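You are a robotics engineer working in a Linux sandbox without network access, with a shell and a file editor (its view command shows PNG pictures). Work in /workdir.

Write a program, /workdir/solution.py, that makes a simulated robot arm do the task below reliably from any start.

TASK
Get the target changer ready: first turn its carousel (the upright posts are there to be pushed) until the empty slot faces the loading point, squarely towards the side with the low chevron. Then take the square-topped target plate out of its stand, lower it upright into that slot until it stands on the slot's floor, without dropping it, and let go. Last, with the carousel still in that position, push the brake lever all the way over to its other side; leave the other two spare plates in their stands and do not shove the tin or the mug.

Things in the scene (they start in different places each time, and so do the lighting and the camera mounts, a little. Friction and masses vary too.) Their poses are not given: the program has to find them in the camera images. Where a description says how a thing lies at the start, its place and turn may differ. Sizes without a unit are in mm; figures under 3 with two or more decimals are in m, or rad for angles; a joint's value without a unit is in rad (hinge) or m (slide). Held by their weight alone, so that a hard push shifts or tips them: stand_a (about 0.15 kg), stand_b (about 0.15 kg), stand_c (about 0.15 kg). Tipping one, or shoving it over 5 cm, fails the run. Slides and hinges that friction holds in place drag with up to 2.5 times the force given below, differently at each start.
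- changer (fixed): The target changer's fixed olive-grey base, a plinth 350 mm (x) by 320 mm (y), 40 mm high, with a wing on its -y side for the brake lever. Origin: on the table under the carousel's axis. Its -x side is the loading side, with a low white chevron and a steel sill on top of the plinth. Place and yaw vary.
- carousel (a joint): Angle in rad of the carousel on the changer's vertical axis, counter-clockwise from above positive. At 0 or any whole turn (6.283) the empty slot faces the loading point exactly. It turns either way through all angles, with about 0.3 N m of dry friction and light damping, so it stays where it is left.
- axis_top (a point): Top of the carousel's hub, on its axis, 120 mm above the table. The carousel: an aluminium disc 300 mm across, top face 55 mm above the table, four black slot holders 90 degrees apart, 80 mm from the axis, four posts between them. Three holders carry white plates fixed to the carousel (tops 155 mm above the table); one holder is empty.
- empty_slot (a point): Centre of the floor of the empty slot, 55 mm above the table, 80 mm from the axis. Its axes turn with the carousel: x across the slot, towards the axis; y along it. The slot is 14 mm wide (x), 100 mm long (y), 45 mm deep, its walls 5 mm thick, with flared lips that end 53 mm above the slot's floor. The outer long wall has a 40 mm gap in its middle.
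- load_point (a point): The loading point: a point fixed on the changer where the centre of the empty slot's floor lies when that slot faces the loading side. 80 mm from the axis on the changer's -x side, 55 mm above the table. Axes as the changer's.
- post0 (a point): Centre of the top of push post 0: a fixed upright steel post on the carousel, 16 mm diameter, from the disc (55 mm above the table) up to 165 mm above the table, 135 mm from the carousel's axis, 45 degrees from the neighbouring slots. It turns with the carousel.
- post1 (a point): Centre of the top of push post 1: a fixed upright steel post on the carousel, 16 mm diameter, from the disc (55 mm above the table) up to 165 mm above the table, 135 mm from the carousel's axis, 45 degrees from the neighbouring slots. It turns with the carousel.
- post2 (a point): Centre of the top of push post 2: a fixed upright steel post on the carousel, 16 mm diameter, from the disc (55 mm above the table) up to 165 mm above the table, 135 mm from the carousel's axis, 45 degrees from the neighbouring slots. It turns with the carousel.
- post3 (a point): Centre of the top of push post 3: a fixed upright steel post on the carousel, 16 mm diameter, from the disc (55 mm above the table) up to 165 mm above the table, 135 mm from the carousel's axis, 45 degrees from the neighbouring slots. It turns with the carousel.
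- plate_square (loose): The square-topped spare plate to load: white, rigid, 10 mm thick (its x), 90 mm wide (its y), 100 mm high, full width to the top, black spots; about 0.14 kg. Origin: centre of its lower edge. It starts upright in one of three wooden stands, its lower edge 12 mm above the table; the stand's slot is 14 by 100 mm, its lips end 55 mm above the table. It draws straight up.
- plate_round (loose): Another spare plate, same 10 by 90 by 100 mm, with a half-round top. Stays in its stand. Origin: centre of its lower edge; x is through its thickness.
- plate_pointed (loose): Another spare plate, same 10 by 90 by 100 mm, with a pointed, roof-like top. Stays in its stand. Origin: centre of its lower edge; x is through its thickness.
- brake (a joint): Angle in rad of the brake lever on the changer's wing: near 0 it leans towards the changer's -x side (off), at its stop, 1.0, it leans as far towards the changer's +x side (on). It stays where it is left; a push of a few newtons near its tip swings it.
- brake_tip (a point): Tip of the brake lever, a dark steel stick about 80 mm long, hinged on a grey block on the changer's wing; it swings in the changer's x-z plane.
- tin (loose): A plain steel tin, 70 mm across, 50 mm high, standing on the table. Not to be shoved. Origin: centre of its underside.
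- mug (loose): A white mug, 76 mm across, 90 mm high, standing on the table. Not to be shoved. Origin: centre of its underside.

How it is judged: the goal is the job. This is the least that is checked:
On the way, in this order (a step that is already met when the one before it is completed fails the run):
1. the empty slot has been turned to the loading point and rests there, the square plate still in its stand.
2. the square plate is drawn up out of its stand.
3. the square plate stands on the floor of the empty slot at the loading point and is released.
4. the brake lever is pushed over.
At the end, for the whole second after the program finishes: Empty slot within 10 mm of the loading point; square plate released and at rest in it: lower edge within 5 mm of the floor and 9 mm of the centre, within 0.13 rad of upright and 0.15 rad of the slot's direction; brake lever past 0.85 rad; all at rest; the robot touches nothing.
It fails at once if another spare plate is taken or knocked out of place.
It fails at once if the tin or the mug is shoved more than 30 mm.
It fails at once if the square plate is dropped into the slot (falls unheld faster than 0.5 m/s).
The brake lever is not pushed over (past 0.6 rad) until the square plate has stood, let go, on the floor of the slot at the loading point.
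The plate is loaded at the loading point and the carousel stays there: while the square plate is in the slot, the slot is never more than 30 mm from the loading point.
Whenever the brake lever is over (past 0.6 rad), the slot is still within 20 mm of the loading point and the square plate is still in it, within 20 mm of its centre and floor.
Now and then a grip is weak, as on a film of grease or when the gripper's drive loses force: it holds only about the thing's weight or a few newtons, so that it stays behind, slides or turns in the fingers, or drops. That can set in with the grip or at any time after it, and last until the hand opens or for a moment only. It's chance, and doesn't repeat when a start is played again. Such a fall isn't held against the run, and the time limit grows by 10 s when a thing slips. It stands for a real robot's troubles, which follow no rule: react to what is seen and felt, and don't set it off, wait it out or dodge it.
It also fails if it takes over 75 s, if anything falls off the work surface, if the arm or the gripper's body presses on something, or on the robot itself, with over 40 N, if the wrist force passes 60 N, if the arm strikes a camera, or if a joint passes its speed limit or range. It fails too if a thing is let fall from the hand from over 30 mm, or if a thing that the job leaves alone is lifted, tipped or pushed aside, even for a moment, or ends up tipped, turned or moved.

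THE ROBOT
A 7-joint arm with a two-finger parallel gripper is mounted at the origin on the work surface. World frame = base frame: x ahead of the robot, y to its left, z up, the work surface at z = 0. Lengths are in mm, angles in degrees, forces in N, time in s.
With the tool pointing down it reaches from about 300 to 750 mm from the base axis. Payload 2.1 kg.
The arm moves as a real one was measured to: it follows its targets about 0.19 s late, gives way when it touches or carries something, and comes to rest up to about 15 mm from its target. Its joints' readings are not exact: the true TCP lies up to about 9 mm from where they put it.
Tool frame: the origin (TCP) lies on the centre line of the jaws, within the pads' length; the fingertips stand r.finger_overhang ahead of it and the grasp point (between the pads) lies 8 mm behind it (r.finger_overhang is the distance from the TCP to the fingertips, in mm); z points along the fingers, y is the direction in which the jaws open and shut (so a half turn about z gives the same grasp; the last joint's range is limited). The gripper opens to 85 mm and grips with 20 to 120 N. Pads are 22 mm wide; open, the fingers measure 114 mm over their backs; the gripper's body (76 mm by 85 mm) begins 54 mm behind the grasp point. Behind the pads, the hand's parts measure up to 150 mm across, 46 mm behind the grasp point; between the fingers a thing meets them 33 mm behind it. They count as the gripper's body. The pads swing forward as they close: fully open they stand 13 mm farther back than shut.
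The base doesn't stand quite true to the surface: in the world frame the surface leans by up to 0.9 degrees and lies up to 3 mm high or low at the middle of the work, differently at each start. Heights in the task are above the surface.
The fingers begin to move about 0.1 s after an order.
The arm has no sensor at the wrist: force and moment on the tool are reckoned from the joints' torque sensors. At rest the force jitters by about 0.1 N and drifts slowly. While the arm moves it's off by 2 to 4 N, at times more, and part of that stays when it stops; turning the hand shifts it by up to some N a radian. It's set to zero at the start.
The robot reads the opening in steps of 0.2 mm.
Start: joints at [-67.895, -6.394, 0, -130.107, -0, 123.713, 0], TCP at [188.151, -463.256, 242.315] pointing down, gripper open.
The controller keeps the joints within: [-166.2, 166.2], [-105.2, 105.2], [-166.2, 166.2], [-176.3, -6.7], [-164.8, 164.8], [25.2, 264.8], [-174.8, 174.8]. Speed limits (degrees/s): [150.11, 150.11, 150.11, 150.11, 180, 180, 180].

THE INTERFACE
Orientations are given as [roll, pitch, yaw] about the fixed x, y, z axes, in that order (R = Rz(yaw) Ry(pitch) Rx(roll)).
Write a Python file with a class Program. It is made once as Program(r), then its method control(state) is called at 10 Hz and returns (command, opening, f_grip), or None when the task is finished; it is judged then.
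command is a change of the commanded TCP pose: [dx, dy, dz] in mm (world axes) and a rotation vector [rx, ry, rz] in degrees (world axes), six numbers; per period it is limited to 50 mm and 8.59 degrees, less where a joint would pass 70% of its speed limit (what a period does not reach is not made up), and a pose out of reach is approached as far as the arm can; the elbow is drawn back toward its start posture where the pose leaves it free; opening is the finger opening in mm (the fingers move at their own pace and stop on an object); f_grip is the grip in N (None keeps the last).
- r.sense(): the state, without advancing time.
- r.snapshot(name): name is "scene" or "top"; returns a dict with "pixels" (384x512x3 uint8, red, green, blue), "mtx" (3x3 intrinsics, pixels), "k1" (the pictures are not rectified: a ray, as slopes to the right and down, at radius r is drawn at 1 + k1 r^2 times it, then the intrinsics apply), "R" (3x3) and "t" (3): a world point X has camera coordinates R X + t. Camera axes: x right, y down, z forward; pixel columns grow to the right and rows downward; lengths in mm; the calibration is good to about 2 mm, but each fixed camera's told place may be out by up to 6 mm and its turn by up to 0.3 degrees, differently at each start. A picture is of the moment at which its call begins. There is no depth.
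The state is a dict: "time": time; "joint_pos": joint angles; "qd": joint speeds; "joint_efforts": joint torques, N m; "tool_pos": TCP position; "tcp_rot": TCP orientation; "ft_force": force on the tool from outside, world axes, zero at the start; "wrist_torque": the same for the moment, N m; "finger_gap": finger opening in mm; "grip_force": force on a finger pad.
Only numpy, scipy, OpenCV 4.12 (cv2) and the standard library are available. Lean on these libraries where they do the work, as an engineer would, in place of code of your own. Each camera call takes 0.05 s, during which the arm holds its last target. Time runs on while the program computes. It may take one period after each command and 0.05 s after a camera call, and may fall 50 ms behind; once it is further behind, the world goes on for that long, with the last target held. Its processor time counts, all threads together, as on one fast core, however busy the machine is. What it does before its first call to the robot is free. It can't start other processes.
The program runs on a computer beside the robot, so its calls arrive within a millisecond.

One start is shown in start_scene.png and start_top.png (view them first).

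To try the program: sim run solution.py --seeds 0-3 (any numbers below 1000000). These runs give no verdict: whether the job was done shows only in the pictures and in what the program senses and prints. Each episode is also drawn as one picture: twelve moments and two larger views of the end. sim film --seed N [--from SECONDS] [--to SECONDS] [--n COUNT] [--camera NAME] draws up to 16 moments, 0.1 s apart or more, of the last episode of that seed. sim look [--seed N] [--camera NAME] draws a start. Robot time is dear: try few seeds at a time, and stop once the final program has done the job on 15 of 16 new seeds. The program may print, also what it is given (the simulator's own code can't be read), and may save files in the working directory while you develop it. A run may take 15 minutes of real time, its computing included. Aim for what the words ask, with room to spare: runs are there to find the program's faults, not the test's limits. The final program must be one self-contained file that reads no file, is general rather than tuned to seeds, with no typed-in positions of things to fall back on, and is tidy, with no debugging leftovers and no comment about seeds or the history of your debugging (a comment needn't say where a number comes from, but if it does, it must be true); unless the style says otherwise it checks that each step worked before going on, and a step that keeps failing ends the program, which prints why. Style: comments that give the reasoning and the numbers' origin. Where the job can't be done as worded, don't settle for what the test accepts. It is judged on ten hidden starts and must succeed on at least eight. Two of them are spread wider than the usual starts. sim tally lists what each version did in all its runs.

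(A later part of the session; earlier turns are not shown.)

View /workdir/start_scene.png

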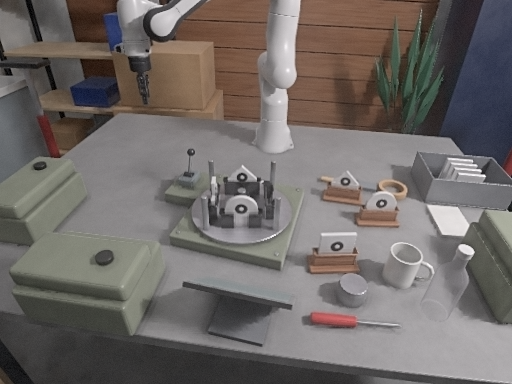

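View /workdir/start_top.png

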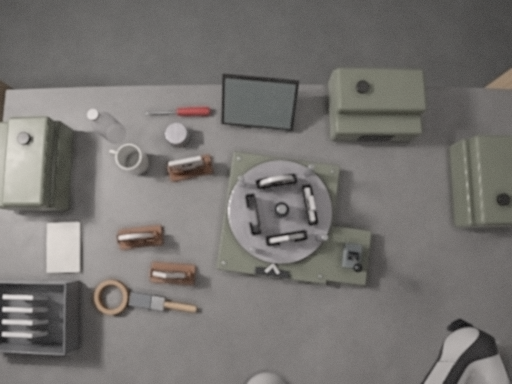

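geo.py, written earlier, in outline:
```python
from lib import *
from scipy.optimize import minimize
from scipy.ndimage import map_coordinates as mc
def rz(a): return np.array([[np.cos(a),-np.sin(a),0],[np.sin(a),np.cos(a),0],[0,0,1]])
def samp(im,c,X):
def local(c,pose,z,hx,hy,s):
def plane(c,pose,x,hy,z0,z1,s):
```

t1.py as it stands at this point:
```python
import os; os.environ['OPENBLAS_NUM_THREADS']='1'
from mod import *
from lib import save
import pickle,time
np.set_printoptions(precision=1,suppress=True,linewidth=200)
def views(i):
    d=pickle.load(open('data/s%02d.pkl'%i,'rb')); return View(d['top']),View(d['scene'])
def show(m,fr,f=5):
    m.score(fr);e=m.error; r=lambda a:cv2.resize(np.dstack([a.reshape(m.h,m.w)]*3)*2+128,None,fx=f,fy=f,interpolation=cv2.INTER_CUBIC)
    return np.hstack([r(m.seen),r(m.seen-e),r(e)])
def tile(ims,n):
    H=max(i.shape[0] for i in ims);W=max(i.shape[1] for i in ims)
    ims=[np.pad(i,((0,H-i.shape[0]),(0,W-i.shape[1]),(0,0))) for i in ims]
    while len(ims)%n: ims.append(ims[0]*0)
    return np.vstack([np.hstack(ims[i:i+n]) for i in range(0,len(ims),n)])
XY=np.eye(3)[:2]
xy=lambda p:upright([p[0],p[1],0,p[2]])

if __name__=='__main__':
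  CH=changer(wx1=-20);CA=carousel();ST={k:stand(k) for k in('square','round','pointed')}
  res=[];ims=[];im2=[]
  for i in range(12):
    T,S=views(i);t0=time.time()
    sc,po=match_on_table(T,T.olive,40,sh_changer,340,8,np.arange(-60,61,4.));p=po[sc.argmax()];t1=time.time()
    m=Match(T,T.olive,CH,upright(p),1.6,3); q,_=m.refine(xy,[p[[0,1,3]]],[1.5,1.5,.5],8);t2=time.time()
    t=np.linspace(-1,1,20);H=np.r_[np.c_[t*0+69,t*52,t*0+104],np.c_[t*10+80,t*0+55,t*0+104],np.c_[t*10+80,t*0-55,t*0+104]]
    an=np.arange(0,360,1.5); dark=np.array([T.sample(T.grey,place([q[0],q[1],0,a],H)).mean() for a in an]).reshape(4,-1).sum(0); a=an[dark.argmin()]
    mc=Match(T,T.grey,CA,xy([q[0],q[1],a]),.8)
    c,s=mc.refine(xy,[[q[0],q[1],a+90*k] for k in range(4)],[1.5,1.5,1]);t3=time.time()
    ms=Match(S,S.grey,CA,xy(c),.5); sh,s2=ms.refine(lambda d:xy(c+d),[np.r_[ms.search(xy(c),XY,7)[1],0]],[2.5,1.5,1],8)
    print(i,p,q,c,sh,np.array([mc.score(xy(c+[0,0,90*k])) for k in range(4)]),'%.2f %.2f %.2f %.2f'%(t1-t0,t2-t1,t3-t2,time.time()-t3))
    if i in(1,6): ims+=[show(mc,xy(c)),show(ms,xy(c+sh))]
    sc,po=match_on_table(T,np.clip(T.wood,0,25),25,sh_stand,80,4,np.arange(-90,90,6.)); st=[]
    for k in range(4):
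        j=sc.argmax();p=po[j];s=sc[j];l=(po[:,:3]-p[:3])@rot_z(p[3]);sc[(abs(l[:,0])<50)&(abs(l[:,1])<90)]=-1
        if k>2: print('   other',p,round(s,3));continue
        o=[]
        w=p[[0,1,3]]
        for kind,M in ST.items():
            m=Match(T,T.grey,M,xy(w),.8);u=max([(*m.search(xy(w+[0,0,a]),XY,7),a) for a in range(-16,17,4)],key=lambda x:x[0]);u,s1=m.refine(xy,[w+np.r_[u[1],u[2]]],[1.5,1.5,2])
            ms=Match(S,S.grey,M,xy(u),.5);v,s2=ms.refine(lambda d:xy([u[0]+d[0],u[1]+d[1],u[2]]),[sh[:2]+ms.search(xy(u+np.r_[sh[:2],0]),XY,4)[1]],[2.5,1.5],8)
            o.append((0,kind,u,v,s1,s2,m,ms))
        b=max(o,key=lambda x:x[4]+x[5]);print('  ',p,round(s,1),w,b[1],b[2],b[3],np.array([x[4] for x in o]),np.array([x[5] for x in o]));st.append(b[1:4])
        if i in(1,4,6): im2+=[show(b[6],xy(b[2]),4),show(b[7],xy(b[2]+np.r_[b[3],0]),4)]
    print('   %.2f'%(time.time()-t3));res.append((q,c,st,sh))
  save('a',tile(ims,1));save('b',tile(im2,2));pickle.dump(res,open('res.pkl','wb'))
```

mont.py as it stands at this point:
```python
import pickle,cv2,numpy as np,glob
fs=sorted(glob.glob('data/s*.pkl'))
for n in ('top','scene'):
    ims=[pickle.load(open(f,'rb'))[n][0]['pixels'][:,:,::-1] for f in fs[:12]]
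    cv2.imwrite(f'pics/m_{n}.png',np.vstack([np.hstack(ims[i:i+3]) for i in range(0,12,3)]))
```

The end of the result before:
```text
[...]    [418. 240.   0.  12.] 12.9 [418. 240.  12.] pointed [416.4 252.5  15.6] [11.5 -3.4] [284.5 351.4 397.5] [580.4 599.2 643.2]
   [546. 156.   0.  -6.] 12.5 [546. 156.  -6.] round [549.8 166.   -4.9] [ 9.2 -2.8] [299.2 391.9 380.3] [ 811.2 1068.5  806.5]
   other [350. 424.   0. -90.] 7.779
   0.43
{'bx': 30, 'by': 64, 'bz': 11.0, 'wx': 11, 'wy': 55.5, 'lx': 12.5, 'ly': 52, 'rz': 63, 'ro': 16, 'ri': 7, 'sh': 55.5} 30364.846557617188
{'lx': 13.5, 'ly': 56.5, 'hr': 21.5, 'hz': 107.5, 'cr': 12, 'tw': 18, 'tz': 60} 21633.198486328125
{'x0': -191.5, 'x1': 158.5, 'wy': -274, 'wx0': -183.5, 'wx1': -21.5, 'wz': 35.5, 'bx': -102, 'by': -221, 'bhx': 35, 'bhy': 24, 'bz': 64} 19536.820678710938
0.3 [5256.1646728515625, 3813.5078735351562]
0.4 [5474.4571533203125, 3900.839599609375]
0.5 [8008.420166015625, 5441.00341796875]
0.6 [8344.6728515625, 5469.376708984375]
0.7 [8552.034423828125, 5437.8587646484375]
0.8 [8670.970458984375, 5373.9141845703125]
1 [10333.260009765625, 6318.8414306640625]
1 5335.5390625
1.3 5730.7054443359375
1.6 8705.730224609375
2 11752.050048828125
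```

```bash
cd /workdir; cat > t3.py <<'E'
from t1 import *
from scipy.optimize import least_squares
res=pickle.load(open('res.pkl','rb'))
def ball(r):
    ring=lambda a:[r*np.cos(a)*heading(h)+[0,0,r*np.sin(a)] for h in range(0,360,36)]
    A=np.radians([-80,-45,-15,15,45,80]);f=[]
    for i in range(5): f+=[(p,n,0,('ring',0,0,0)) for p,n,_,_ in solid('ring',0,ring(A[i]),ring(A[i+1]))]
    return Model(f)
B=ball(12);ims=[]
for i in range(12):
    T,S=views(i);q,c,_,sh=res[i];pose=np.r_[c[:2],0,q[2]];obs=[]
    for V,s,b in((T,np.zeros(3),.8),(S,np.r_[sh[:2],0],.6)):
        k=place(pose,[-140,-221,140])+s;F=lambda d:(np.eye(3),k+[d[0],d[1],0]);m=Match(V,V.grey,B,F([0,0]),b,40)
        d,_=m.refine(F,[m.search(F([0,0]),XY,6)[1]],[2,2]);obs.append((V,s,V.project(F(d)[1])));ims.append(show(m,F(d),6))
    r=least_squares(lambda p:np.concatenate([V.project(place(pose,p)+s)-o for V,s,o in obs]),[-140,-221,140]);print(i,r.x,r.fun)
    if i in(1,3,10):
        from geo import plane,grid
        cc=dict(R=S.R,t=S.t,mtx=S.K,k1=S.k1,pixels=np.dstack([S.grey]*3))
        p=S.project(place(pose,[-102,-221,100])).astype(int)
        im=cv2.resize(np.dstack([S.grey]*3),None,fx=10,fy=10,interpolation=cv2.INTER_CUBIC)*1.4
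        for z in (64,72,80): cv2.circle(im,tuple(((S.project(place(pose,[-102,-221,z])+np.r_[sh[:2],0])+.5)*10).astype(int).tolist()),3,(255,0,0),-1)
        save('l%d'%i,im[p[1]*10-300:p[1]*10+300,p[0]*10-200:p[0]*10+200])
save('a',np.hstack([cv2.imread('pics/l%d.png'%i) for i in(1,3,10)]))
E
python3 t3.py
```

View /workdir/pics/a.png

```text
0 [-131.9 -220.4  141.3] [ 0.4 -0.1  0.5  0.1]
1 [-135.1 -217.7  142.1] [ 0.2 -0.1  0.2  0. ]
2 [-132.3 -219.9  136.6] [-0.3  0.1 -0.3 -0.1]
3 [-134.3 -219.5  136.2] [-0.2  0.1 -0.2 -0. ]
4 [-133.1 -220.4  143.7] [ 0.8 -0.3  1.   0.1]
5 [-145.5 -213.4  130.2] [ 2.8 -1.2  3.4  0.8]
6 [-138.3 -220.6  139.3] [ 0.2 -0.1  0.2  0. ]
7 [-132.3 -218.7  139.2] [ 0.  -0.   0.1  0. ]
8 [-138.  -218.5  140.2] [-0.2  0.1 -0.2 -0. ]
9 [-139.2 -219.1  139.9] [-0.  0. -0. -0.]
10 [-138.3 -219.8  138.5] [ 0.2 -0.1  0.2  0. ]
11 [-134.6 -217.7  142.7] [-0.1  0.  -0.1 -0. ]
```

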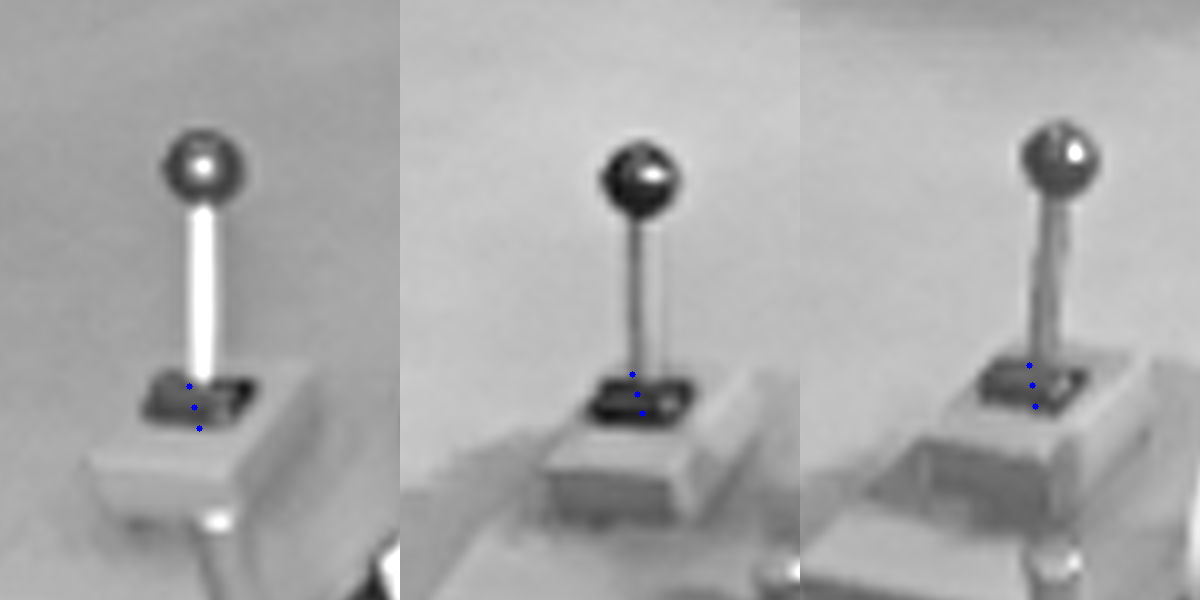

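```bash
cd /workdir; cat > solution.py <<'E'
"""Get the target changer ready: turn the carousel, load the square plate, set the brake.

The slot leaves the plate 2 mm a side, while cameras and arm may each be out by about 10 mm. So
all places are kept in one frame, the "map": the top camera's frame, with z = 0 on the table under
the carousel. The arm is tied to the map by touching the carousel, and the scene camera by seeing
it. Things are found by fitting drawings of their shapes to the pictures.

Units are mm, degrees, N and s. A pose is (x, y, z, yaw).
"""
import cv2
import numpy as np
from scipy.ndimage import map_coordinates
from scipy.optimize import least_squares
from scipy.spatial.transform import Rotation

cv2.setNumThreads(1)  # processor time counts for all threads together

# Sizes given in the task.
SLOT_RADIUS, SLOT_FLOOR, SLOT_LIPS = 80.0, 55.0, 108.0
POST_RADIUS, POST_TOP, POST_DIAMETER = 135.0, 165.0, 16.0
STAND_FLOOR, STAND_LIPS = 12.0, 55.0
PLATE_HEIGHT, PLATE_THICKNESS = 100.0, 10.0
LEVER_LENGTH = 80.0
LEVER_SWING = np.degrees(1.0)

# Measured in the pictures, in the changer's own frame.
LEVER_PIVOT = np.array([-100.0, -220.0, 70.0])
KNOB_RADIUS = 12.5

# The fingertips reach this far down the plate: about the pads' whole length, yet 11 mm short of
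# the slot's lips when the plate is seated.
GRASP_DEPTH = 36.0
GRIP = 70.0  # the plate weighs 1.4 N; the rest is against its turning in the fingers
TRAVEL_HEIGHT = POST_TOP + 25  # for whatever hangs lowest: the posts are the tallest things crossed
TRIES = 3

X, Y, UP = np.eye(3)


class Failure(Exception):
    """A step has kept failing; the message says why."""


# ------------------------------------------------------------------------------ geometry


def wrap(deg, period=360.0):
    return (deg + period / 2) % period - period / 2


def heading(deg):
    return np.array([np.cos(np.radians(deg)), np.sin(np.radians(deg)), 0.0])


def azimuth(point):
    return np.degrees(np.arctan2(point[1], point[0]))


def rot_z(deg):
    return np.column_stack([heading(deg), heading(deg + 90), UP])


def turn_about(axis, deg):
    return Rotation.from_rotvec(np.asarray(axis) * deg, degrees=True).as_matrix()


def place(pose, points):
    """Points given in the frame of a thing, in the frame that its pose is given in."""
    return np.asarray(points, float) @ rot_z(pose[3]).T + pose[:3]


def at_height(point, z):
    return np.array([point[0], point[1], z])


def frame_of_pose(pose):
    return rot_z(pose[3]), np.asarray(pose[:3], float)


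def hand_down(yaw):
    """The tool pointing down; its jaws then work along heading(yaw - 90)."""
    return rot_z(yaw) @ np.diag([1.0, -1.0, -1.0])


# ------------------------------------------------------------------------------ shapes

# Rough tones against the table, for first searches. A plate's upper edges are brighter by 1 more.
TONES = {"plate": 0.6, "eye": 0.6, "ring": -1.0, "holder": -1.0, "hub": -0.7, "wall": -0.2, "lip": -0.2}


class Model:
    """Flat faces to be drawn. Faces of one name that look the same way share a tone."""

    def __init__(self, faces):
        polys, normals, layers, paints = zip(*faces)
        self.points = np.vstack(polys)
        self.ends = np.cumsum([0] + [len(p) for p in polys])
        self.centres = np.array([p.mean(0) for p in polys])
        self.normals = np.array(normals)
        # Both cameras look down, so painting layer upon layer, sides before tops, hides what is hidden.
        self.rank = 2 * np.array(layers) + (self.normals[:, 2] > 0.99)
        names = sorted(set(paints))
        self.paints = [2 + names.index(p) for p in paints]  # 0 is the background and 1 the gripper
        self.usual_tones = np.float32(
            [0, -1] + [TONES.get(name, 0) + (name == "plate" and up > 0) for name, _, _, up in names])


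def solid(name, layer, ring_a, ring_b, yaw=0.0):
    """The faces of the convex solid between two rings of points, its two caps first."""
    a, b = (np.asarray(ring, float) @ rot_z(yaw).T for ring in (ring_a, ring_b))
    middle = (a.mean(0) + b.mean(0)) / 2
    faces = []
    for poly in [a, b] + [np.array([a[i - 1], a[i], b[i], b[i - 1]]) for i in range(len(a))]:
        normal = np.cross(poly[1] - poly[0], poly[2] - poly[0])
        normal *= np.sign(normal @ (poly.mean(0) - middle)) / np.linalg.norm(normal)
        faces.append((poly, normal, layer, (name, *np.rint(1.2 * normal).astype(int))))
    return faces


def box(name, layer, x0, x1, y0, y1, z0, z1, yaw=0.0):
    return solid(name, layer, *([(x0, y0, z), (x1, y0, z), (x1, y1, z), (x0, y1, z)] for z in (z0, z1)), yaw)


def cylinder(name, layer, x, radius, z0, z1, sides=12, yaw=0.0):
    ring = np.array([radius * heading(a) for a in np.arange(sides) * 360 / sides])
    return solid(name, layer, ring + [x, 0, z0], ring + [x, 0, z1], yaw)


def plate_faces(kind, layer, x, z, hidden, yaw=0.0):
    """An upright plate with its lower edge at (x, 0, z), less its lowest `hidden` mm."""
    def slab(name, level, outline):
        return solid(name, level, *([(x + side, y, z + h) for y, h in outline] for side in (-5, 5)), yaw)

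    def arc(radius, height, angles):
        return [radius * heading(a)[:2] + [0, height] for a in angles]

    top = {"square": [(45, 100), (-45, 100)], "round": arc(45, 55, range(0, 181, 15)),
           "pointed": [(45, 55), (0, 100), (-45, 55)], "tab": [(45, 60), (-45, 60)]}[kind]
    faces = slab("plate", layer, [(-45, hidden), (45, hidden)] + top)
    if kind == "tab":
        faces += slab("plate", layer + 1, [(-18, 60), (18, 60), (18, 100), (-18, 100)])
    faces += slab("ring", layer + 2, arc(16, 63, range(0, 360, 30)))[:2]
    return faces + slab("eye", layer + 3, arc(7, 63, range(0, 360, 30)))[:2]


# In the models below, the sizes that the task does not give were measured in the pictures.


def changer_model():
    return Model(box("base", 0, -183, -21, -273, -160, 0, 36) + box("base", 1, -190, 160, -160, 160, 0, 40)
                 + box("block", 2, -136, -66, -244, -196, 36, 64) + box("sill", 2, -188, -168, -50, 50, 40, 43)
                 + cylinder("disc", 3, 0, 150, 45, SLOT_FLOOR, sides=48))


def carousel_model():
    """The empty slot is on the model's -x side; the fixed plates follow it counter-clockwise."""
    faces = cylinder("hub", 1, 0, 21, SLOT_FLOOR, 108) + cylinder("cap", 2, 0, 12, 108, 120)
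    for yaw, kind in ((0, None), (90, "pointed"), (180, "tab"), (270, "round")):
        for layer, z0, z1, wide, long in ((1, SLOT_FLOOR, 100, 12, 55), (2, 100, SLOT_LIPS, 13.5, 56.5)):
            for wall in ((-73, wide - 80, -long, long), (-80 - wide, -87, -long, -20), (-80 - wide, -87, 20, long),
                         (-87, -73, -long, -50), (-87, -73, 50, long)):
                faces += box("holder", layer, *wall, z0, z1, yaw)
            if kind:
                faces += box("foot", layer, -85, -75, -45, 45, z0, z1, yaw)
        if kind:
            faces += plate_faces(kind, 3, -SLOT_RADIUS, SLOT_FLOOR, SLOT_LIPS - SLOT_FLOOR, yaw)
        faces += cylinder("post", 3, POST_RADIUS, POST_DIAMETER / 2, SLOT_FLOOR, POST_TOP, 8, yaw + 45)
    return Model(faces)


def stand_model(kind):
    return Model(box("base", 0, -30, 30, -64, 64, 0, 11) + box("wall", 1, -11.5, 11.5, -55, 55, 11, 47)
                 + box("lip", 2, -12.5, 12.5, -55, 55, 47, STAND_LIPS) + box("gap", 3, -9, 9, -52, 52, 54, STAND_LIPS)
                 + plate_faces(kind, 4, 0, STAND_FLOOR, STAND_LIPS - STAND_FLOOR))


def gripper_model():
    """Shut on a plate. Origin between the fingertips, x along the jaws' travel, z up the hand."""
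    return Model(box("pad", 0, 5, 13, -11, 11, 0, 38) + box("link", 1, 8, 32, -14, 14, 38, 60)
                 + box("link", 2, -45, 45, -19, 19, 60, 75) + box("body", 3, -42, 42, -38, 38, 75, 140))


def changer_template(x, y):
    """Positive on the olive paint that shows from above, negative on the disc and all round."""
    def base(margin):
        return ((abs(x + 15) < 175 + margin) & (abs(y) < 160 + margin)
                | (abs(x + 102) < 81 + margin) & (abs(y + 200) < 73 + margin))
    olive = base(0) & (np.hypot(x, y) > 150)
    return np.where(base(20), olive - olive[base(20)].mean(), 0)


def stand_template(x, y):
    """Gives the mean over a stand's footprint less most of the mean over a 10 mm border."""
    inside = (abs(x) < 28) & (abs(y) < 60)
    border = (abs(x) < 38) & (abs(y) < 70) & ~inside
    return inside / inside.sum() - 0.7 * border / border.sum()


# ------------------------------------------------------------------------------ pictures


class View:
    """One camera's picture, the mean of a few frames, with its calibration."""

    def __init__(self, shots):
        self.K, self.k1, self.R, self.t = (shots[0][key] for key in ("mtx", "k1", "R", "t"))
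        self.rgb = np.mean([shot["pixels"] for shot in shots], 0, dtype=np.float32)
        self.grey = cv2.transform(self.rgb, np.full((1, 3), 1 / 3))

    def shift(self, offset):
        """Correct the camera's told place, given that it sees things displaced by offset."""
        self.t = self.t + self.R @ offset
        return self

    @property
    def eye(self):
        return -self.R.T @ self.t

    def paints(self):
        """How olive and how wooden each pixel is. Dividing by the brightness ignores shadows; the
        minima tell olive from wood, and wood from plain red."""
        red, green, blue = cv2.split(self.rgb)
        return (100 * np.minimum(green - blue, 2 * green - red - blue) / (self.grey + 5),
                100 * np.minimum(red - green, 3 * (green - blue)) / (self.grey + 5))

    def project(self, points):
        cam = points @ self.R.T + self.t
        ray = cam[..., :2] / cam[..., 2:]
        ray = ray * (1 + self.k1 * (ray ** 2).sum(-1, keepdims=True))
        return ray * self.K[[0, 1], [0, 1]] + self.K[:2, 2]

    def sample(self, image, points):
        px = self.project(points)
        return map_coordinates(image, [px[..., 1], px[..., 0]], order=1, mode="nearest")


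def scan_table(view, image, z, template, half_size, cell, yaws):
    """Slide and turn a template over the table ahead of the robot, seen at height z.

    Returns the best score of every place, and the pose that gives it."""
    grid = np.dstack(np.broadcast_arrays(*np.mgrid[150:950:cell, -650:650:cell], float(z)))
    plan = view.sample(image, grid)
    n = half_size // cell
    offsets = np.dstack(np.broadcast_arrays(*np.mgrid[-n:n + 1, -n:n + 1] * cell, 0.0))
    scores = []
    for yaw in yaws:
        local = offsets @ rot_z(yaw)
        scores.append(cv2.matchTemplate(plan, np.float32(template(local[..., 0], local[..., 1])), cv2.TM_CCORR))
    poses = np.dstack([grid[n:-n, n:-n] * [1, 1, 0], yaws[np.argmax(scores, 0)]])
    return np.max(scores, 0).ravel(), poses.reshape(-1, 4)


class Match:
    """Compares drawings of a model with a picture, around a first guess of its frame (R, t).

    Both are band-passed, which keeps edges and drops shading, and each face's tone is solved for
    by least squares, so little depends on the lighting or on what lies behind."""

    FINE = 4  # drawn at 4 x 4 points per pixel

    def __init__(self, view, model, frame, blur=0.7, image=None, outlier=15.0, margin=9, in_front=None):
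        image = view.grey if image is None else image
        self.view, self.model, self.blur, self.outlier = view, model, blur, outlier
        px = view.project(model.points @ frame[0].T + frame[1])
        size = np.array(image.shape[::-1])
        self.corner = np.clip(px.min(0) - margin, 0, size - 4 * margin).astype(int)
        far = np.clip(px.max(0) + margin + 1, self.corner + 2 * margin + 2, size).astype(int)
        self.w, self.h = far - self.corner
        self.seen = self.band(image[self.corner[1]:far[1], self.corner[0]:far[0]]).ravel()
        rows, cols = np.indices((self.h * self.FINE, self.w * self.FINE)) // self.FINE
        self.bins = (rows * self.w + cols) * len(model.usual_tones)
        self.covered = self.paint(*in_front) > 0 if in_front else None
        self.tones, self.error, self.weight = model.usual_tones, None, None

    def band(self, image):
        return image - cv2.blur(image, (2 * int(3 + 2 * self.blur) + 1,) * 2)

    def soften(self, image):
        return self.band(cv2.GaussianBlur(image, (2 * int(2.5 * self.blur + 1) + 1,) * 2, self.blur))

    def paint(self, model, frame):
        R, t = frame
        px = (self.view.project(model.points @ R.T + t) - self.corner + 0.5) * self.FINE - 0.5
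        px = np.rint(px * 16).astype(np.int32)
        to_eye = (self.view.eye - t) @ R - model.centres
        facing = (to_eye * model.normals).sum(1) > 0
        order = np.lexsort((-(to_eye ** 2).sum(1), model.rank))
        labels = np.zeros(self.bins.shape, np.uint8)
        for i in order[facing[order]]:
            cv2.fillConvexPoly(labels, px[model.ends[i]:model.ends[i + 1]], model.paints[i], cv2.LINE_8, 4)
        return labels

    def labels(self, frame):
        labels = self.paint(self.model, frame)
        if self.covered is not None:
            labels[self.covered] = 1
        return labels

    def drawing(self, frame, tones):
        fine = cv2.LUT(self.labels(frame), np.pad(tones, (0, 256 - len(tones))))
        return self.soften(cv2.resize(fine, (self.w, self.h), interpolation=cv2.INTER_AREA))

    def score(self, frame):
        """Solve for the tones at this frame; return how much of the picture they explain."""
        n = len(self.tones)
        cover = np.bincount((self.bins + self.labels(frame)).ravel(), minlength=self.h * self.w * n)
        cover = self.soften(np.float32(cover.reshape(self.h, self.w, n)) / self.FINE ** 2).reshape(-1, n)
        self.weight = np.ones_like(self.seen)
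        for _ in range(2):
            weighted = cover.T * self.weight
            self.tones = np.linalg.solve(weighted @ cover + np.eye(n, dtype=np.float32) / 50, weighted @ self.seen)
            self.error = self.seen - cover @ self.tones
            # Cauchy weights: glints, shadows' edges and neighbours are not in the model.
            self.weight = 1 / (1 + (self.error / self.outlier) ** 2)
        return float((np.log1p((self.seen / self.outlier) ** 2) + np.log(self.weight)).sum())

    def search(self, frame, axes, reach):
        """Slide a drawing in the usual tones up to `reach` pixels over the picture. With free
        tones a bright edge could settle on a dark one; this finds the right neighbourhood.

        Returns the best correlation and the shift along the two axes that it stands for."""
        template = self.drawing(frame, self.model.usual_tones)[reach:-reach, reach:-reach]
        fit = cv2.matchTemplate(self.seen.reshape(self.h, self.w), template, cv2.TM_CCORR)
        _, best, _, at = cv2.minMaxLoc(fit / np.linalg.norm(template))
        middle = frame[0] @ self.model.centres.mean(0) + frame[1]
        per_mm = (self.view.project(middle + np.array(axes)) - self.view.project(middle)).T
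        return best, np.linalg.solve(per_mm, np.array(at) - reach)

    def refine(self, frame_of, starts, steps):
        """Gauss-Newton from the best of the starts. Steps are about half a pixel's worth of each
        parameter, or 0 for one that is held. Returns the parameters and their score."""
        params = np.array(max(starts, key=lambda p: self.score(frame_of(p))), float)
        nudges = np.diag(steps)[np.nonzero(steps)]
        score = self.score(frame_of(params))
        for _ in range(8):
            slopes = np.array([(self.drawing(frame_of(params + d), self.tones)
                                - self.drawing(frame_of(params - d), self.tones)).ravel() / 2 for d in nudges])
            weighted = slopes * self.weight
            move = np.linalg.solve(weighted @ slopes.T + np.eye(len(nudges)), weighted @ self.error)
            params += np.clip(1.3 * move, -2.5, 2.5) @ nudges
            score = self.score(frame_of(params))
            if np.abs(move).max() < 0.08:
                break
        return params, score

    def fit_pose(self, pose, reach, yaws, steps):
        """Search and refine a pose on the table, trying the given changes of yaw."""
        trials = [(*self.search(frame_of_pose(pose + [0, 0, 0, yaw]), (X, Y), reach), yaw) for yaw in yaws]
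        _, shift, yaw = max(trials, key=lambda trial: trial[0])
        return self.refine(frame_of_pose, [pose + [*shift, 0, yaw]], steps)


class Eyes:
    """Everything that is found in pictures. All results are in the map's frame."""

    def __init__(self, robot):
        self.robot = robot
        self.changer, self.carousel, self.gripper = changer_model(), carousel_model(), gripper_model()
        self.stands = {kind: stand_model(kind) for kind in ("square", "round", "pointed")}
        self.plate = Model(plate_faces("square", 0, 0, 0, 0))
        self.plate_top = Model(plate_faces("square", 0, 0, 0, SLOT_LIPS - SLOT_FLOOR))
        self.scene_offset = np.zeros(3)

    def top(self, frames=3):
        return View([self.robot.snapshot("top") for _ in range(frames)])

    def scene(self, frames=2):
        return View([self.robot.snapshot("scene") for _ in range(frames)]).shift(self.scene_offset)

    def find_changer(self, top):
        olive = top.paints()[0]
        scores, poses = scan_table(top, olive, 40, changer_template, 340, 8, np.arange(-180, 180, 4.0))
        pose = poses[scores.argmax()]
        # Colour is blurred about twice as much as brightness in these pictures.
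        match = Match(top, self.changer, frame_of_pose(pose), blur=1.6, image=olive, outlier=3.0)
        return match.refine(frame_of_pose, [pose], [1.5, 1.5, 0, 0.5])[0]

    def find_carousel(self, top, changer):
        """The holders' black rims give the angle to a quarter turn; the plates tell which one."""
        s = np.linspace(-1, 1, 20)
        rim = np.array([(69, 52 * v, 104) for v in s] + [(80 + 10 * v, end, 104) for v in s for end in (-55, 55)])
        yaws = np.arange(0, 360, 1.5)
        grey = np.array([top.sample(top.grey, place([*changer[:3], yaw], rim)).mean() for yaw in yaws])
        yaw = yaws[grey.reshape(4, -1).sum(0).argmin()]
        starts = [np.array([*changer[:3], yaw + quarter]) for quarter in range(0, 360, 90)]
        match = Match(top, self.carousel, frame_of_pose(starts[0]), blur=0.8)
        pose, _ = match.refine(frame_of_pose, starts, [1.5, 1.5, 0, 1])
        if np.linalg.norm(pose[:2] - changer[:2]) > 6:
            raise Failure("the carousel and its base are not seen in the same place")
        return pose

    def tie_scene_camera(self, scene, carousel):
        """Shift the scene camera so that it sees the carousel where the top camera does."""
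        match = Match(scene, self.carousel, frame_of_pose(carousel), margin=12)
        seen, _ = match.fit_pose(carousel, 9, [0], [2.5, 1.5, 0, 1])
        self.scene_offset = self.scene_offset + seen[:3] - carousel[:3]
        scene.shift(seen[:3] - carousel[:3])

    def carousel_yaw(self, expected):
        """From the scene camera, which still sees the carousel when the arm is over it."""
        match = Match(self.scene(), self.carousel, frame_of_pose(expected))
        starts = [expected + [0, 0, 0, yaw] for yaw in (-12, -8, -4, 0, 4, 8, 12)]
        return match.refine(frame_of_pose, starts, [2.5, 1.5, 0, 1])[0][3]

    def fit_stand(self, top, scene, kind, rough):
        """Returns the pose of a stand holding this kind of plate, and the fit's score."""
        model = self.stands[kind]
        above, top_score = Match(top, model, frame_of_pose(rough), blur=0.8).fit_pose(
            rough, 7, range(-16, 17, 4), [1.5, 1.5, 0, 2])
        ahead, scene_score = Match(scene, model, frame_of_pose(above)).fit_pose(above, 5, [0], [2.5, 1.5, 0, 0])
        # The table leans, so the stand's height is where the two lines of sight cross. The top
        # camera defines the map, so its line counts for more.
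        mid = 90 * UP
        crossing = least_squares(lambda p: np.r_[3 * (top.project(p + mid) - top.project(above[:3] + mid)),
                                                 scene.project(p + mid) - scene.project(ahead[:3] + mid)], above[:3])
        return np.r_[crossing.x, above[3]], top_score + scene_score

    def find_square_stand(self, top, scene):
        """Find the three wooden stands, and of them the one that holds the square plate."""
        scores, poses = scan_table(top, np.clip(top.paints()[1], 0, 25), 25, stand_template, 80, 4,
                                   np.arange(-90, 90, 6.0))
        found = []
        for _ in range(4):  # one to spare, as other wooden things lie about
            rough = poses[scores.argmax()]
            local = (poses[:, :3] - rough[:3]) @ rot_z(rough[3])
            scores[(abs(local[:, 0]) < 50) & (abs(local[:, 1]) < 90)] = -np.inf
            fits = {kind: self.fit_stand(top, scene, kind, rough) for kind in self.stands}
            pose, score = fits.pop("square")
            found.append((score - max(other for _, other in fits.values()), pose))
        # The lead of "square" over the other two shapes is some hundreds at the right stand.
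        found.sort(key=lambda item: -item[0])
        print("DBG leads", [round(f[0]) for f in found])
        if found[0][0] < max(found[1][0], 0) + 50:
            raise Failure("no stand is clearly seen to hold the square plate")
        return found[0][1]

    def find_plate(self, frame, model, fingertips=None):
        """Fit the square plate within its own plane, about the frame where it should be.

        Returns how far it lies from there (along, up, tilt) and how well it shows."""
        R, t = frame
        pivot = np.array([0, 0, 80.0])  # about where the pads hold it

        def frame_of(p):
            tilted = R @ turn_about(X, p[2])
            return tilted, t + R @ (pivot + [0, p[0], p[1]]) - tilted @ pivot

        match = Match(self.scene(), model, frame, margin=14,
                      in_front=fingertips and (self.gripper, fingertips))
        starts = [[0, 0, 0]] + [[*match.search(frame_of([0, 0, tilt]), R.T[1:], 11)[1], tilt]
                                for tilt in range(-30, 31, 6)]
        params, score = match.refine(frame_of, starts, [1.5, 1.5, 2])
        DBG(match, frame_of(params), params, score)
        return frame_of(params), score

    def lever_angle(self, changer):
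        """Where on its arc the dark knob shows best from above; 0 is off."""
        top = self.top(2)
        circle = np.array([heading(a) for a in range(0, 360, 15)])

        def darkness(angle):
            knob = place(changer, LEVER_PIVOT + turn_about(Y, angle - LEVER_SWING / 2) @ (LEVER_LENGTH * UP))
            inner, outer = (top.sample(top.grey, knob + r * circle) for r in (KNOB_RADIUS - 4, KNOB_RADIUS + 4))
            return np.mean(np.log(outer + 5) - np.log(inner + 5))

        return max(np.arange(-10, LEVER_SWING + 10), key=darkness)


# ------------------------------------------------------------------------------ the arm


class Arm:
    """Moves the fingertips about the map. Its moves are generators of commands, one per period."""

    LAG = np.array([0.08, 0.22, 0.38, 0.27, 0.05])  # share of the last five targets in the pose, from a step test
    TRIM_GAIN = 0.22  # per period; higher would ring with that lag

    def __init__(self, robot):
        self.state = robot.sense()
        self.overhang = robot.finger_overhang
        self.offset = np.zeros(3)  # the arm's readings less the map's, found by touch
        self.opening, self.grip = 85.0, 20.0
        self.goal, self.goal_R = self.tips, self.R
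        self.sent = (np.array(self.state["tool_pos"]), self.R)
        self.trail = [self.sent] * len(self.LAG)
        self.trim = np.zeros(6)
        self.forces = []
        self.watch = None  # called in every period; may raise

    @property
    def R(self):
        return Rotation.from_euler("xyz", self.state["tcp_rot"], degrees=True).as_matrix()

    @property
    def tips(self):
        return self.state["tool_pos"] + self.overhang * self.R[:, 2] - self.offset

    @property
    def gap(self):
        return self.state["finger_gap"]

    @property
    def yaw(self):
        return azimuth(self.goal_R[:, 0])

    def force(self, periods=2):
        return np.mean(self.forces[-periods:], 0)

    def update(self, state):
        self.state = state
        self.forces = self.forces[-9:] + [np.array(state["ft_force"])]

    def move_map(self, error):
        """Take in that the fingertips read `error` too much, without moving them."""
        self.offset = self.offset + error
        self.goal = self.goal - error

    def step(self, trim=True):
        """One period's command. Friction leaves the arm some mm short of its target, so a trim
        integrates the shortfall. It is held during contact, where it would wind up."""
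        if self.watch:
            self.watch()
        if trim:
            R = self.R
            short = self.LAG @ [p for p, _ in self.trail] - self.state["tool_pos"]
            twist = self.LAG @ Rotation.from_matrix([Q @ R.T for _, Q in self.trail]).as_rotvec(degrees=True)
            limit = np.array([15, 15, 15, 3, 3, 3])
            self.trim = np.clip(self.trim + self.TRIM_GAIN * np.r_[short, twist], -limit, limit)
        tcp = self.goal + self.offset - self.overhang * self.goal_R[:, 2]
        self.trail = self.trail[1:] + [(tcp, self.goal_R)]
        p, R = tcp + self.trim[:3], turn_about(self.trim[3:], 1) @ self.goal_R
        command = np.r_[p - self.sent[0], Rotation.from_matrix(R @ self.sent[1].T).as_rotvec(degrees=True)]
        self.sent = (p, R)
        return command, self.opening, self.grip

    def hold(self, seconds, trim=True):
        for _ in range(round(10 * seconds)):
            yield self.step(trim)

    def settle(self, tolerance=0.7, timeout=1.5):
        calm = 0
        for _ in range(round(10 * timeout)):
            yield self.step()
            calm = calm + 1 if np.linalg.norm(self.tips - self.goal) < tolerance else 0
            if calm == 2:
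                return

    def follow(self, path, seconds):
        """Run along path(0..1) -> (tips, R), speeding up and slowing down smoothly."""
        n = max(int(np.ceil(10 * seconds)), 3)
        for u in np.arange(1, n + 1) / n:
            self.goal, self.goal_R = path(u * u * (3 - 2 * u))
            yield self.step()

    def move(self, tips, R=None, speed=250.0, accel=900.0):
        """A straight move. The peak rates are 1.5 times the mean: 50 degrees/s keeps the turn
        under the limit of 8.59 degrees a period."""
        start, start_R = self.goal, self.goal_R
        R = start_R if R is None else R
        # Yaw is measured from the way the arm points, as the last joint is, so that the hand
        # never turns the short way through that joint's stop.
        bearing = azimuth(start) + wrap(self.yaw - azimuth(start))
        spin = azimuth(tips) + wrap(azimuth(R[:, 0]) - azimuth(tips)) - bearing
        lean = Rotation.from_matrix(rot_z(-spin) @ R @ start_R.T).as_rotvec(degrees=True)
        length = np.linalg.norm(tips - start)
        seconds = max(length / speed, np.sqrt(6 * length / accel), abs(spin) / 50, np.linalg.norm(lean) / 20)
        yield from self.follow(
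            lambda u: (start + u * (tips - start), rot_z(u * spin) @ turn_about(lean, u) @ start_R), seconds)

    def jaws_along(self, direction, where):
        """Of the two yaws that set the jaws along a heading, the nearer that the last joint allows."""
        yaws = [azimuth(where) + wrap(direction + side - azimuth(where)) for side in (90, -90)]
        return min((yaw for yaw in yaws if abs(yaw - azimuth(where)) < 150), key=lambda yaw: abs(yaw - self.yaw))

    def rise(self, z=TRAVEL_HEIGHT):
        if self.goal[2] < z - 1:
            yield from self.move(at_height(self.goal, z))

    def visit(self, tips, yaw, opening, speed=120.0):
        """Up, over and down to a place. The way down stops short if the fingers land on something."""
        yield from self.rise()
        self.opening = opening
        yield from self.move(at_height(tips, TRAVEL_HEIGHT), hand_down(yaw))
        yield from self.settle(2.5)
        free = self.force(3)[2]
        for command in self.move(tips, speed=speed):
            if self.force(1)[2] - free > 15:
                self.goal = self.tips
                yield from self.rise()
                raise Failure("the fingers met something on their way down")
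            yield command
        yield from self.settle()

    def set_fingers(self, opening, grip):
        """The fingers start 0.1 s late and then move about 14 mm a period."""
        self.opening, self.grip = opening, grip
        yield from self.hold(0.2, trim=False)
        for _ in range(15):
            before = self.gap
            yield self.step(trim=False)
            if abs(self.gap - before) < 0.3:
                return

    def feel(self, direction, distance, speed, limit, guide=False):
        """Advance until the force against the motion has grown by `limit`; returns whether it did.

        With guide, sideways forces above the 2 N or so of false readings steer the hand."""
        free = self.force(3)
        for _ in range(int(np.ceil(10 * distance / speed))):
            force = self.force(1) - free
            print("DBG feel", (self.tips).round(1), (self.goal - self.tips).round(1), force.round(1)) if VERB else 0
            if -force @ direction > limit:
                return True
            side = force - (force @ direction) * direction
            if guide and np.linalg.norm(side) > 2.5:
                self.goal = self.goal + 0.6 * side / np.linalg.norm(side)
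            self.goal = self.goal + direction * speed / 10
            yield self.step(trim=np.linalg.norm(force) < 2.5)
        return False


# ------------------------------------------------------------------------------ the job


class PlateLost(Exception):
    """The fingers have closed on nothing."""


class Program:
    def __init__(self, r):
        self.eyes = Eyes(r)  # builds the models, which is free before the first call to the robot
        self.arm = Arm(r)
        self.changer = self.carousel = self.stand = None
        self.in_hand = None  # the plate's frame (R, t) in that of the fingertips
        self.job = self.run()

    def control(self, state):
        self.arm.update(state)
        TRACE(self)
        try:
            return next(self.job)
        except StopIteration:
            self.say("done")
        except Failure as why:
            self.say(f"stopped: {why}")
        END(self)
        return None

    def say(self, text):
        print(f"{self.arm.state['time']:5.1f} s  {text}")

    def run(self):
        self.survey()
        yield from self.calibrate()
        yield from self.turn_carousel()
        yield from self.load_plate()
        yield from self.set_brake()

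    def survey(self):
        top, scene = self.eyes.top(), self.eyes.scene(3)
        self.changer = self.eyes.find_changer(top)
        self.carousel = self.eyes.find_carousel(top, self.changer)
        self.changer[:2] = self.carousel[:2]  # the black holders fix the axis better than the paint does
        self.eyes.tie_scene_camera(scene, self.carousel)
        self.stand = self.eyes.find_square_stand(top, scene)
        self.say(f"changer at {self.changer.round(1)}, slot {self.slot_error():.1f} degrees from the loading point, "
                 f"square plate at {self.stand.round(1)}")

    def slot_error(self):
        return wrap(self.carousel[3] - self.changer[3])

    # -------------------------------------------------------------------------- tying the arm to the map

    def calibrate(self):
        """Pinch two of the carousel's fixed plates, a quarter turn apart, and tap the top of one.

        The plates are wide, so the fingers find them despite the errors, and the pinch is radial,
        so it does not turn the carousel."""
        arm = self.arm
        middle = self.carousel[3]  # the heading of the plate opposite the empty slot
        nearer = min((middle - 90, middle + 90), key=lambda a: heading(a) @ self.carousel[:3])
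        for direction in (nearer, middle):
            yield from self.pinch(direction)
        top = self.carousel[:3] + SLOT_RADIUS * heading(middle) + (SLOT_FLOOR + PLATE_HEIGHT) * UP
        yield from arm.move(top + 18 * UP)
        arm.opening = 0.0
        yield from arm.settle()
        yield from arm.hold(0.2)
        if not (yield from arm.feel(-UP, 36, 18, 5)):
            raise Failure("the top of the fixed plate was not felt")
        arm.move_map((arm.tips[2] - top[2]) * UP)
        self.say(f"the arm reads {arm.offset.round(1)} off the map")

    def pinch(self, direction):
        arm, normal = self.arm, heading(direction)
        spot = self.carousel[:3] + SLOT_RADIUS * normal + (SLOT_LIPS + 20) * UP
        for _ in range(TRIES):
            yield from arm.visit(spot, arm.jaws_along(direction, spot), 50)
            free = arm.force(3)
            yield from arm.set_fingers(0, 30)
            # The jaws pull the hand to the plate's middle; follow until they pull no more.
            for _ in range(8):
                pull = (arm.force(1) - free) @ normal
                print("DBG pinch", round((arm.tips - spot) @ normal, 1), round((arm.goal - spot) @ normal, 1), round(pull, 1), arm.gap, round(arm.state['grip_force'], 1)) if VERB else 0
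                arm.goal = arm.goal + np.clip(0.15 * pull, -2, 2) * normal
                yield arm.step(trim=False)
            felt = abs(arm.gap - PLATE_THICKNESS) < 2
            if felt:
                arm.move_map(((arm.tips - spot) @ normal) * normal)
            yield from arm.set_fingers(36, 20)
            if felt:
                return
        raise Failure("the fingers did not close on the carousel's fixed plate")

    # -------------------------------------------------------------------------- turning the carousel

    def turn_carousel(self):
        """Push one post round with the inside of a finger. The jaws stand a little open about it,
        so it can't get away, does not bind on an imperfect arc, and can be pushed back."""
        arm, play = self.arm, 3.0
        slack = np.degrees(play / POST_RADIUS)
        turn = -self.slot_error()
        # The post whose way passes nearest the robot is within reach and clear of what stands behind.
        post = min(self.carousel[3] + 45 + 90 * np.arange(4), key=lambda a: heading(a + turn / 2) @ self.carousel[:3])
        post_from_slot = post - self.carousel[3]
        yaw_from_post = wrap(post + turn / 2 - azimuth(self.carousel), 180) + azimuth(self.carousel) - post - turn / 2

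        def on_circle(angle):
            return (self.carousel[:3] + POST_RADIUS * heading(angle) + (POST_TOP - 28) * UP,
                    hand_down(angle + yaw_from_post))

        def sweep(start, end):
            yield from arm.follow(lambda u: on_circle(start + u * (end - start)), 0.5 + abs(end - start) / 45)
            yield from arm.settle(0.6, 1.0)

        def jammed():
            if np.linalg.norm(arm.force() - free) > 30:
                raise Failure("the carousel resists with more than 30 N")

        yield from arm.visit(on_circle(post)[0], post + yaw_from_post, 44)
        yield from arm.set_fingers(POST_DIAMETER + 2 * play, 20)
        free, arm.watch = arm.force(3), jammed
        hand, lead = post, 0.0
        for _ in range(2 * TRIES):
            goal = post + turn + np.sign(turn) * slack + lead
            yield from sweep(hand, goal)
            hand, aim = goal, post + turn
            self.carousel[3] = self.eyes.carousel_yaw(np.r_[self.carousel[:3], self.changer[3]])
            self.say(f"slot {self.slot_error():.1f} degrees from the loading point")
            if abs(self.slot_error()) < 1.0:  # 1.4 mm at the slot
                break
            # Whatever the post fell short of the hand by, the next push adds.
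            lead += self.slot_error() * -1
            post, turn = aim + self.slot_error(), -self.slot_error()
        else:
            raise Failure("the slot could not be brought to the loading point")
        arm.watch = None
        yield from arm.set_fingers(40, 20)
        yield from arm.rise()
        self.carousel[3] = self.eyes.carousel_yaw(self.carousel)
        self.say(f"released: slot {self.slot_error():.1f} degrees from the loading point")
        if abs(self.slot_error()) > 3:
            raise Failure("the carousel moved as the post was let go")

    # -------------------------------------------------------------------------- loading the plate

    def slot(self):
        """The frame of a plate seated in the empty slot."""
        return rot_z(self.carousel[3]), place(self.carousel, [-SLOT_RADIUS, 0, SLOT_FLOOR])

    def held_plate(self):
        R, t = self.in_hand
        return self.arm.R @ R, self.arm.tips + self.arm.R @ t

    def hand_for(self, frame):
        """Where the fingertips must be for the held plate to have this frame."""
        R = frame[0] @ self.in_hand[0].T
        return frame[1] - R @ self.in_hand[1], R

    def look_at_held_plate(self, model):
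        """Measure how the plate sits in the fingers; returns how far its lower edge was off."""
        arm, expected = self.arm, self.held_plate()
        across = expected[0][:, 0]
        hand = np.column_stack([across, np.cross(-arm.R[:, 2], across), -arm.R[:, 2]])
        (R, t), _ = self.eyes.find_plate(expected, model, (hand, arm.tips))
        self.in_hand = arm.R.T @ R, arm.R.T @ (t - arm.tips)
        return expected[0].T @ (t - expected[1])

    def load_plate(self):
        arm = self.arm
        seat = self.stand[:3] + STAND_FLOOR * UP
        tips = seat + (PLATE_HEIGHT - GRASP_DEPTH) * UP
        facing = self.carousel[3] + wrap(self.stand[3] - self.carousel[3], 180)
        yaw = arm.jaws_along(facing, tips)
        yield from arm.visit(tips, yaw, 34)
        f0, p0 = arm.force(3), arm.tips
        yield from arm.set_fingers(0, GRIP)
        yield from arm.hold(0.2, False)
        print("DBG grasp", arm.gap, arm.state["grip_force"], (arm.force(2) - f0).round(1), (arm.tips - p0).round(1))
        self.in_hand = arm.R.T @ rot_z(facing), arm.R.T @ (seat - tips)
        self.in_hand = arm.goal_R.T @ rot_z(facing), arm.goal_R.T @ (seat - tips)
        print("DBG off", self.look_at_held_plate(self.eyes.plate_top).round(1))
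        yield from arm.move(arm.goal + 25 * UP, accel=400)
        yield from arm.hold(0.3)
        print("DBG off", self.look_at_held_plate(self.eyes.plate_top).round(1))
        self.in_hand = arm.goal_R.T @ rot_z(facing), arm.goal_R.T @ (seat - tips)
        yield from arm.move(at_height(arm.goal, TRAVEL_HEIGHT + PLATE_HEIGHT - GRASP_DEPTH), accel=500)
        R, floor = self.slot()
        yield from arm.move(*self.hand_for((R, at_height(floor, TRAVEL_HEIGHT))), accel=500)
        yield from arm.settle(2)
        print("DBG off", self.look_at_held_plate(self.eyes.plate).round(1))
        yield from arm.move(*self.hand_for((R, at_height(floor, SLOT_LIPS + 10))), accel=500)
        yield from arm.settle()
        print("DBG off", self.look_at_held_plate(self.eyes.plate).round(1))
        yield from arm.move(*self.hand_for((R, at_height(floor, SLOT_LIPS + 10))), accel=500)
        yield from arm.settle()
        yield from arm.feel(-UP, 75, 25, 7, guide=True)
        self.say(f"plate stopped at {(self.held_plate()[1] - floor).round(1)}")
        if self.held_plate()[1][2] - floor[2] > 8:
            raise Failure("stuck")
        arm.goal = at_height(arm.goal, arm.tips[2])
        yield from arm.hold(0.3, False)
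        yield from arm.set_fingers(34, 20)
        yield from arm.rise(230)
        (R2, t), _ = self.eyes.find_plate(self.slot(), self.eyes.plate_top)
        print("DBG final", (t - floor).round(1))

    # -------------------------------------------------------------------------- the brake

    def set_brake(self):
        """Push the knob over with the back of a shut finger until the stop is felt."""
        arm, forward = self.arm, heading(self.changer[3])
        throw = LEVER_LENGTH * np.sin(np.radians(LEVER_SWING / 2))
        # 14 mm below the knob's centre at either end; 30 mm back leaves room for the finger.
        height = LEVER_LENGTH * np.cos(np.radians(LEVER_SWING / 2)) - 14
        start = place(self.changer, LEVER_PIVOT + [-throw - KNOB_RADIUS - 30, 0, height])
        for _ in range(TRIES):
            yield from arm.visit(start, arm.jaws_along(self.changer[3], start), 0)
            yield from arm.feel(forward, 2 * throw + 30, 40, 14)
            yield from arm.move(arm.tips - 15 * forward)
            yield from arm.rise(TRAVEL_HEIGHT + 20)
            # Swinging back and aside uncovers the lever for the top camera.
            yield from arm.move(330 * heading(azimuth(start) - 30) + arm.goal[2] * UP)
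            yield from arm.hold(0.3)
            angle = self.eyes.lever_angle(self.changer)
            self.say(f"brake lever at {np.radians(angle):.2f} rad")
            if np.radians(angle) > 0.9:
                return
        raise Failure("the brake lever did not stay over")
E
cat > dbg_tail.py <<'E'

import pickle, os
VERB = True
LOG = []; IMS = []
def TRACE(p):
    a = p.arm; LOG.append((a.state['time'], *a.tips, *(a.goal - a.tips), *a.state['ft_force'], a.gap, a.state['grip_force'], *a.trim))
def DBG(m, fr, params, score):
    print("DBG plate", np.round(params, 1), round(score))
    lab = cv2.resize(m.labels(fr), None, fx=1.5, fy=1.5, interpolation=0)
    im = cv2.resize(m.view.rgb[m.corner[1]:m.corner[1]+m.h, m.corner[0]:m.corner[0]+m.w], None, fx=6, fy=6, interpolation=2) * 1.3
    im[(lab != np.roll(lab, 1, 0)) | (lab != np.roll(lab, 1, 1))] = (255, 0, 0)
    IMS.append(im)
def END(p):
    tag = "%d" % round(p.changer[0] * 10)
    np.save('/workdir/out/log_%s.npy' % tag, np.array(LOG)); print("DBG tag", tag)
    if IMS:
        H = max(i.shape[0] for i in IMS)
        cv2.imwrite('/workdir/out/im_%s.png' % tag, np.clip(np.hstack([np.pad(i, ((0, H - i.shape[0]), (0, 0), (0, 0))) for i in IMS[:8]]), 0, 255)[..., ::-1].astype(np.uint8))
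E
mkdir -p out; cat solution.py dbg_tail.py > dev.py
cat > t4.py <<'E'
import os; os.environ['OPENBLAS_NUM_THREADS']='1'
from dev import *
import glob,time
np.set_printoptions(precision=1,suppress=True)
class R:
    finger_overhang=11
    def __init__(s,d): s.d=d;s.k=0
    def sense(s): return s.d['state']
    def snapshot(s,n): s.k+=1; return s.d[n][s.k%3]
for f in sorted(glob.glob('data/s*.pkl')):
    p=Program(R(pickle.load(open(f,'rb'))));t=time.time();p.survey();t=time.time()-t
    print(f,'%.2f'%t,p.eyes.scene_offset,np.round(p.eyes.carousel_yaw(p.carousel+[0,0,0,5])-p.carousel[3],2),p.eyes.lever_angle(p.changer))
E
python3 t4.py
```

```text
DBG leads [348, 121, -331, -348]
  0.3 s  changer at [ 552.2 -153.     0.    -7.5], slot -94.3 degrees from the loading point, square plate at [639.3 175.9   2.4  23.4]
data/s00.pkl 0.87 [-16.7  -3.7   0. ] 0.02 5.0
DBG leads [415, -107, -308, -361]
  0.3 s  changer at [ 545.2 -166.6    0.    -2.8], slot -97.2 degrees from the loading point, square plate at [587.3 236.5   2.    0.4]
data/s01.pkl 0.89 [14.5 -5.4  0. ] 0.14 3.0
DBG leads [227, 74, -261, -296]
  0.3 s  changer at [ 539.6 -222.9    0.   -11.5], slot -151.7 degrees from the loading point, square plate at [552.5 228.8   9.4  -6. ]
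data/s02.pkl 0.83 [5.4 8.4 0. ] 0.2 4.0
DBG leads [245, -81, -215, -508]
  0.3 s  changer at [ 523.3 -192.3    0.     1.3], slot -78.3 degrees from the loading point, square plate at [488.6 361.4   1.3  23.4]
data/s03.pkl 0.87 [6.9 6.6 0. ] 0.12 4.0
DBG leads [241, -38, -189, -471]
  0.3 s  changer at [ 519.4 -175.5    0.     5.6], slot 128.9 degrees from the loading point, square plate at [548.9 256.4   0.9  -3. ]
data/s04.pkl 0.84 [-6.7 -2.9  0. ] 0.4 5.0
DBG leads [426, -44, -227, -242]
  0.3 s  changer at [ 531.6 -235.6    0.     5.4], slot 111.4 degrees from the loading point, square plate at [658.4 281.1   8.    5.9]
data/s05.pkl 0.86 [ 8.6 -2.3  0. ] 0.33 2.0
DBG leads [138, -155, -226, -267]
  0.3 s  changer at [ 590.3 -101.3    0.    -2.2], slot 89.8 degrees from the loading point, square plate at [378.  372.3   3.3  21.5]
data/s06.pkl 0.77 [1.5 1.5 0. ] 0.03 0.0
DBG leads [335, -113, -271, -382]
  0.3 s  changer at [ 552.6 -189.9    0.    -7.4], slot 122.5 degrees from the loading point, square plate at [565.4 124.2   3.    6.6]
data/s07.pkl 0.83 [-2.1  4.3  0. ] -0.14 5.0
DBG leads [259, 5, -222, -474]
  0.3 s  changer at [ 561.1 -171.1    0.    -0.8], slot -58.6 degrees from the loading point, square plate at [505.8 475.3  -0.8  26.1]
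data/s08.pkl 0.89 [9.3 5.  0. ] -0.04 1.0
DBG leads [179, -30, -224, -268]
  0.3 s  changer at [ 564.1 -143.7    0.     5.2], slot -94.8 degrees from the loading point, square plate at [574.9 243.5   1.3  -8.3]
data/s09.pkl 0.81 [-6.3  1.5  0. ] 0.11 1.0
DBG leads [314, -32, -202, -1189]
  0.3 s  changer at [543.6 -72.6   0.   -9.9], slot -176.8 degrees from the loading point, square plate at [554.5 312.6   3.3  20.9]
data/s10.pkl 0.84 [1.6 5.4 0. ] 0.34 0.0
DBG leads [249, -51, -207, -433]
  0.3 s  changer at [ 585.5 -116.3    0.    13.6], slot 99.1 degrees from the loading point, square plate at [545.  345.3  -2.7  25.6]
data/s11.pkl 0.84 [ 7.1 -2.1  0. ] -0.01 5.0
```

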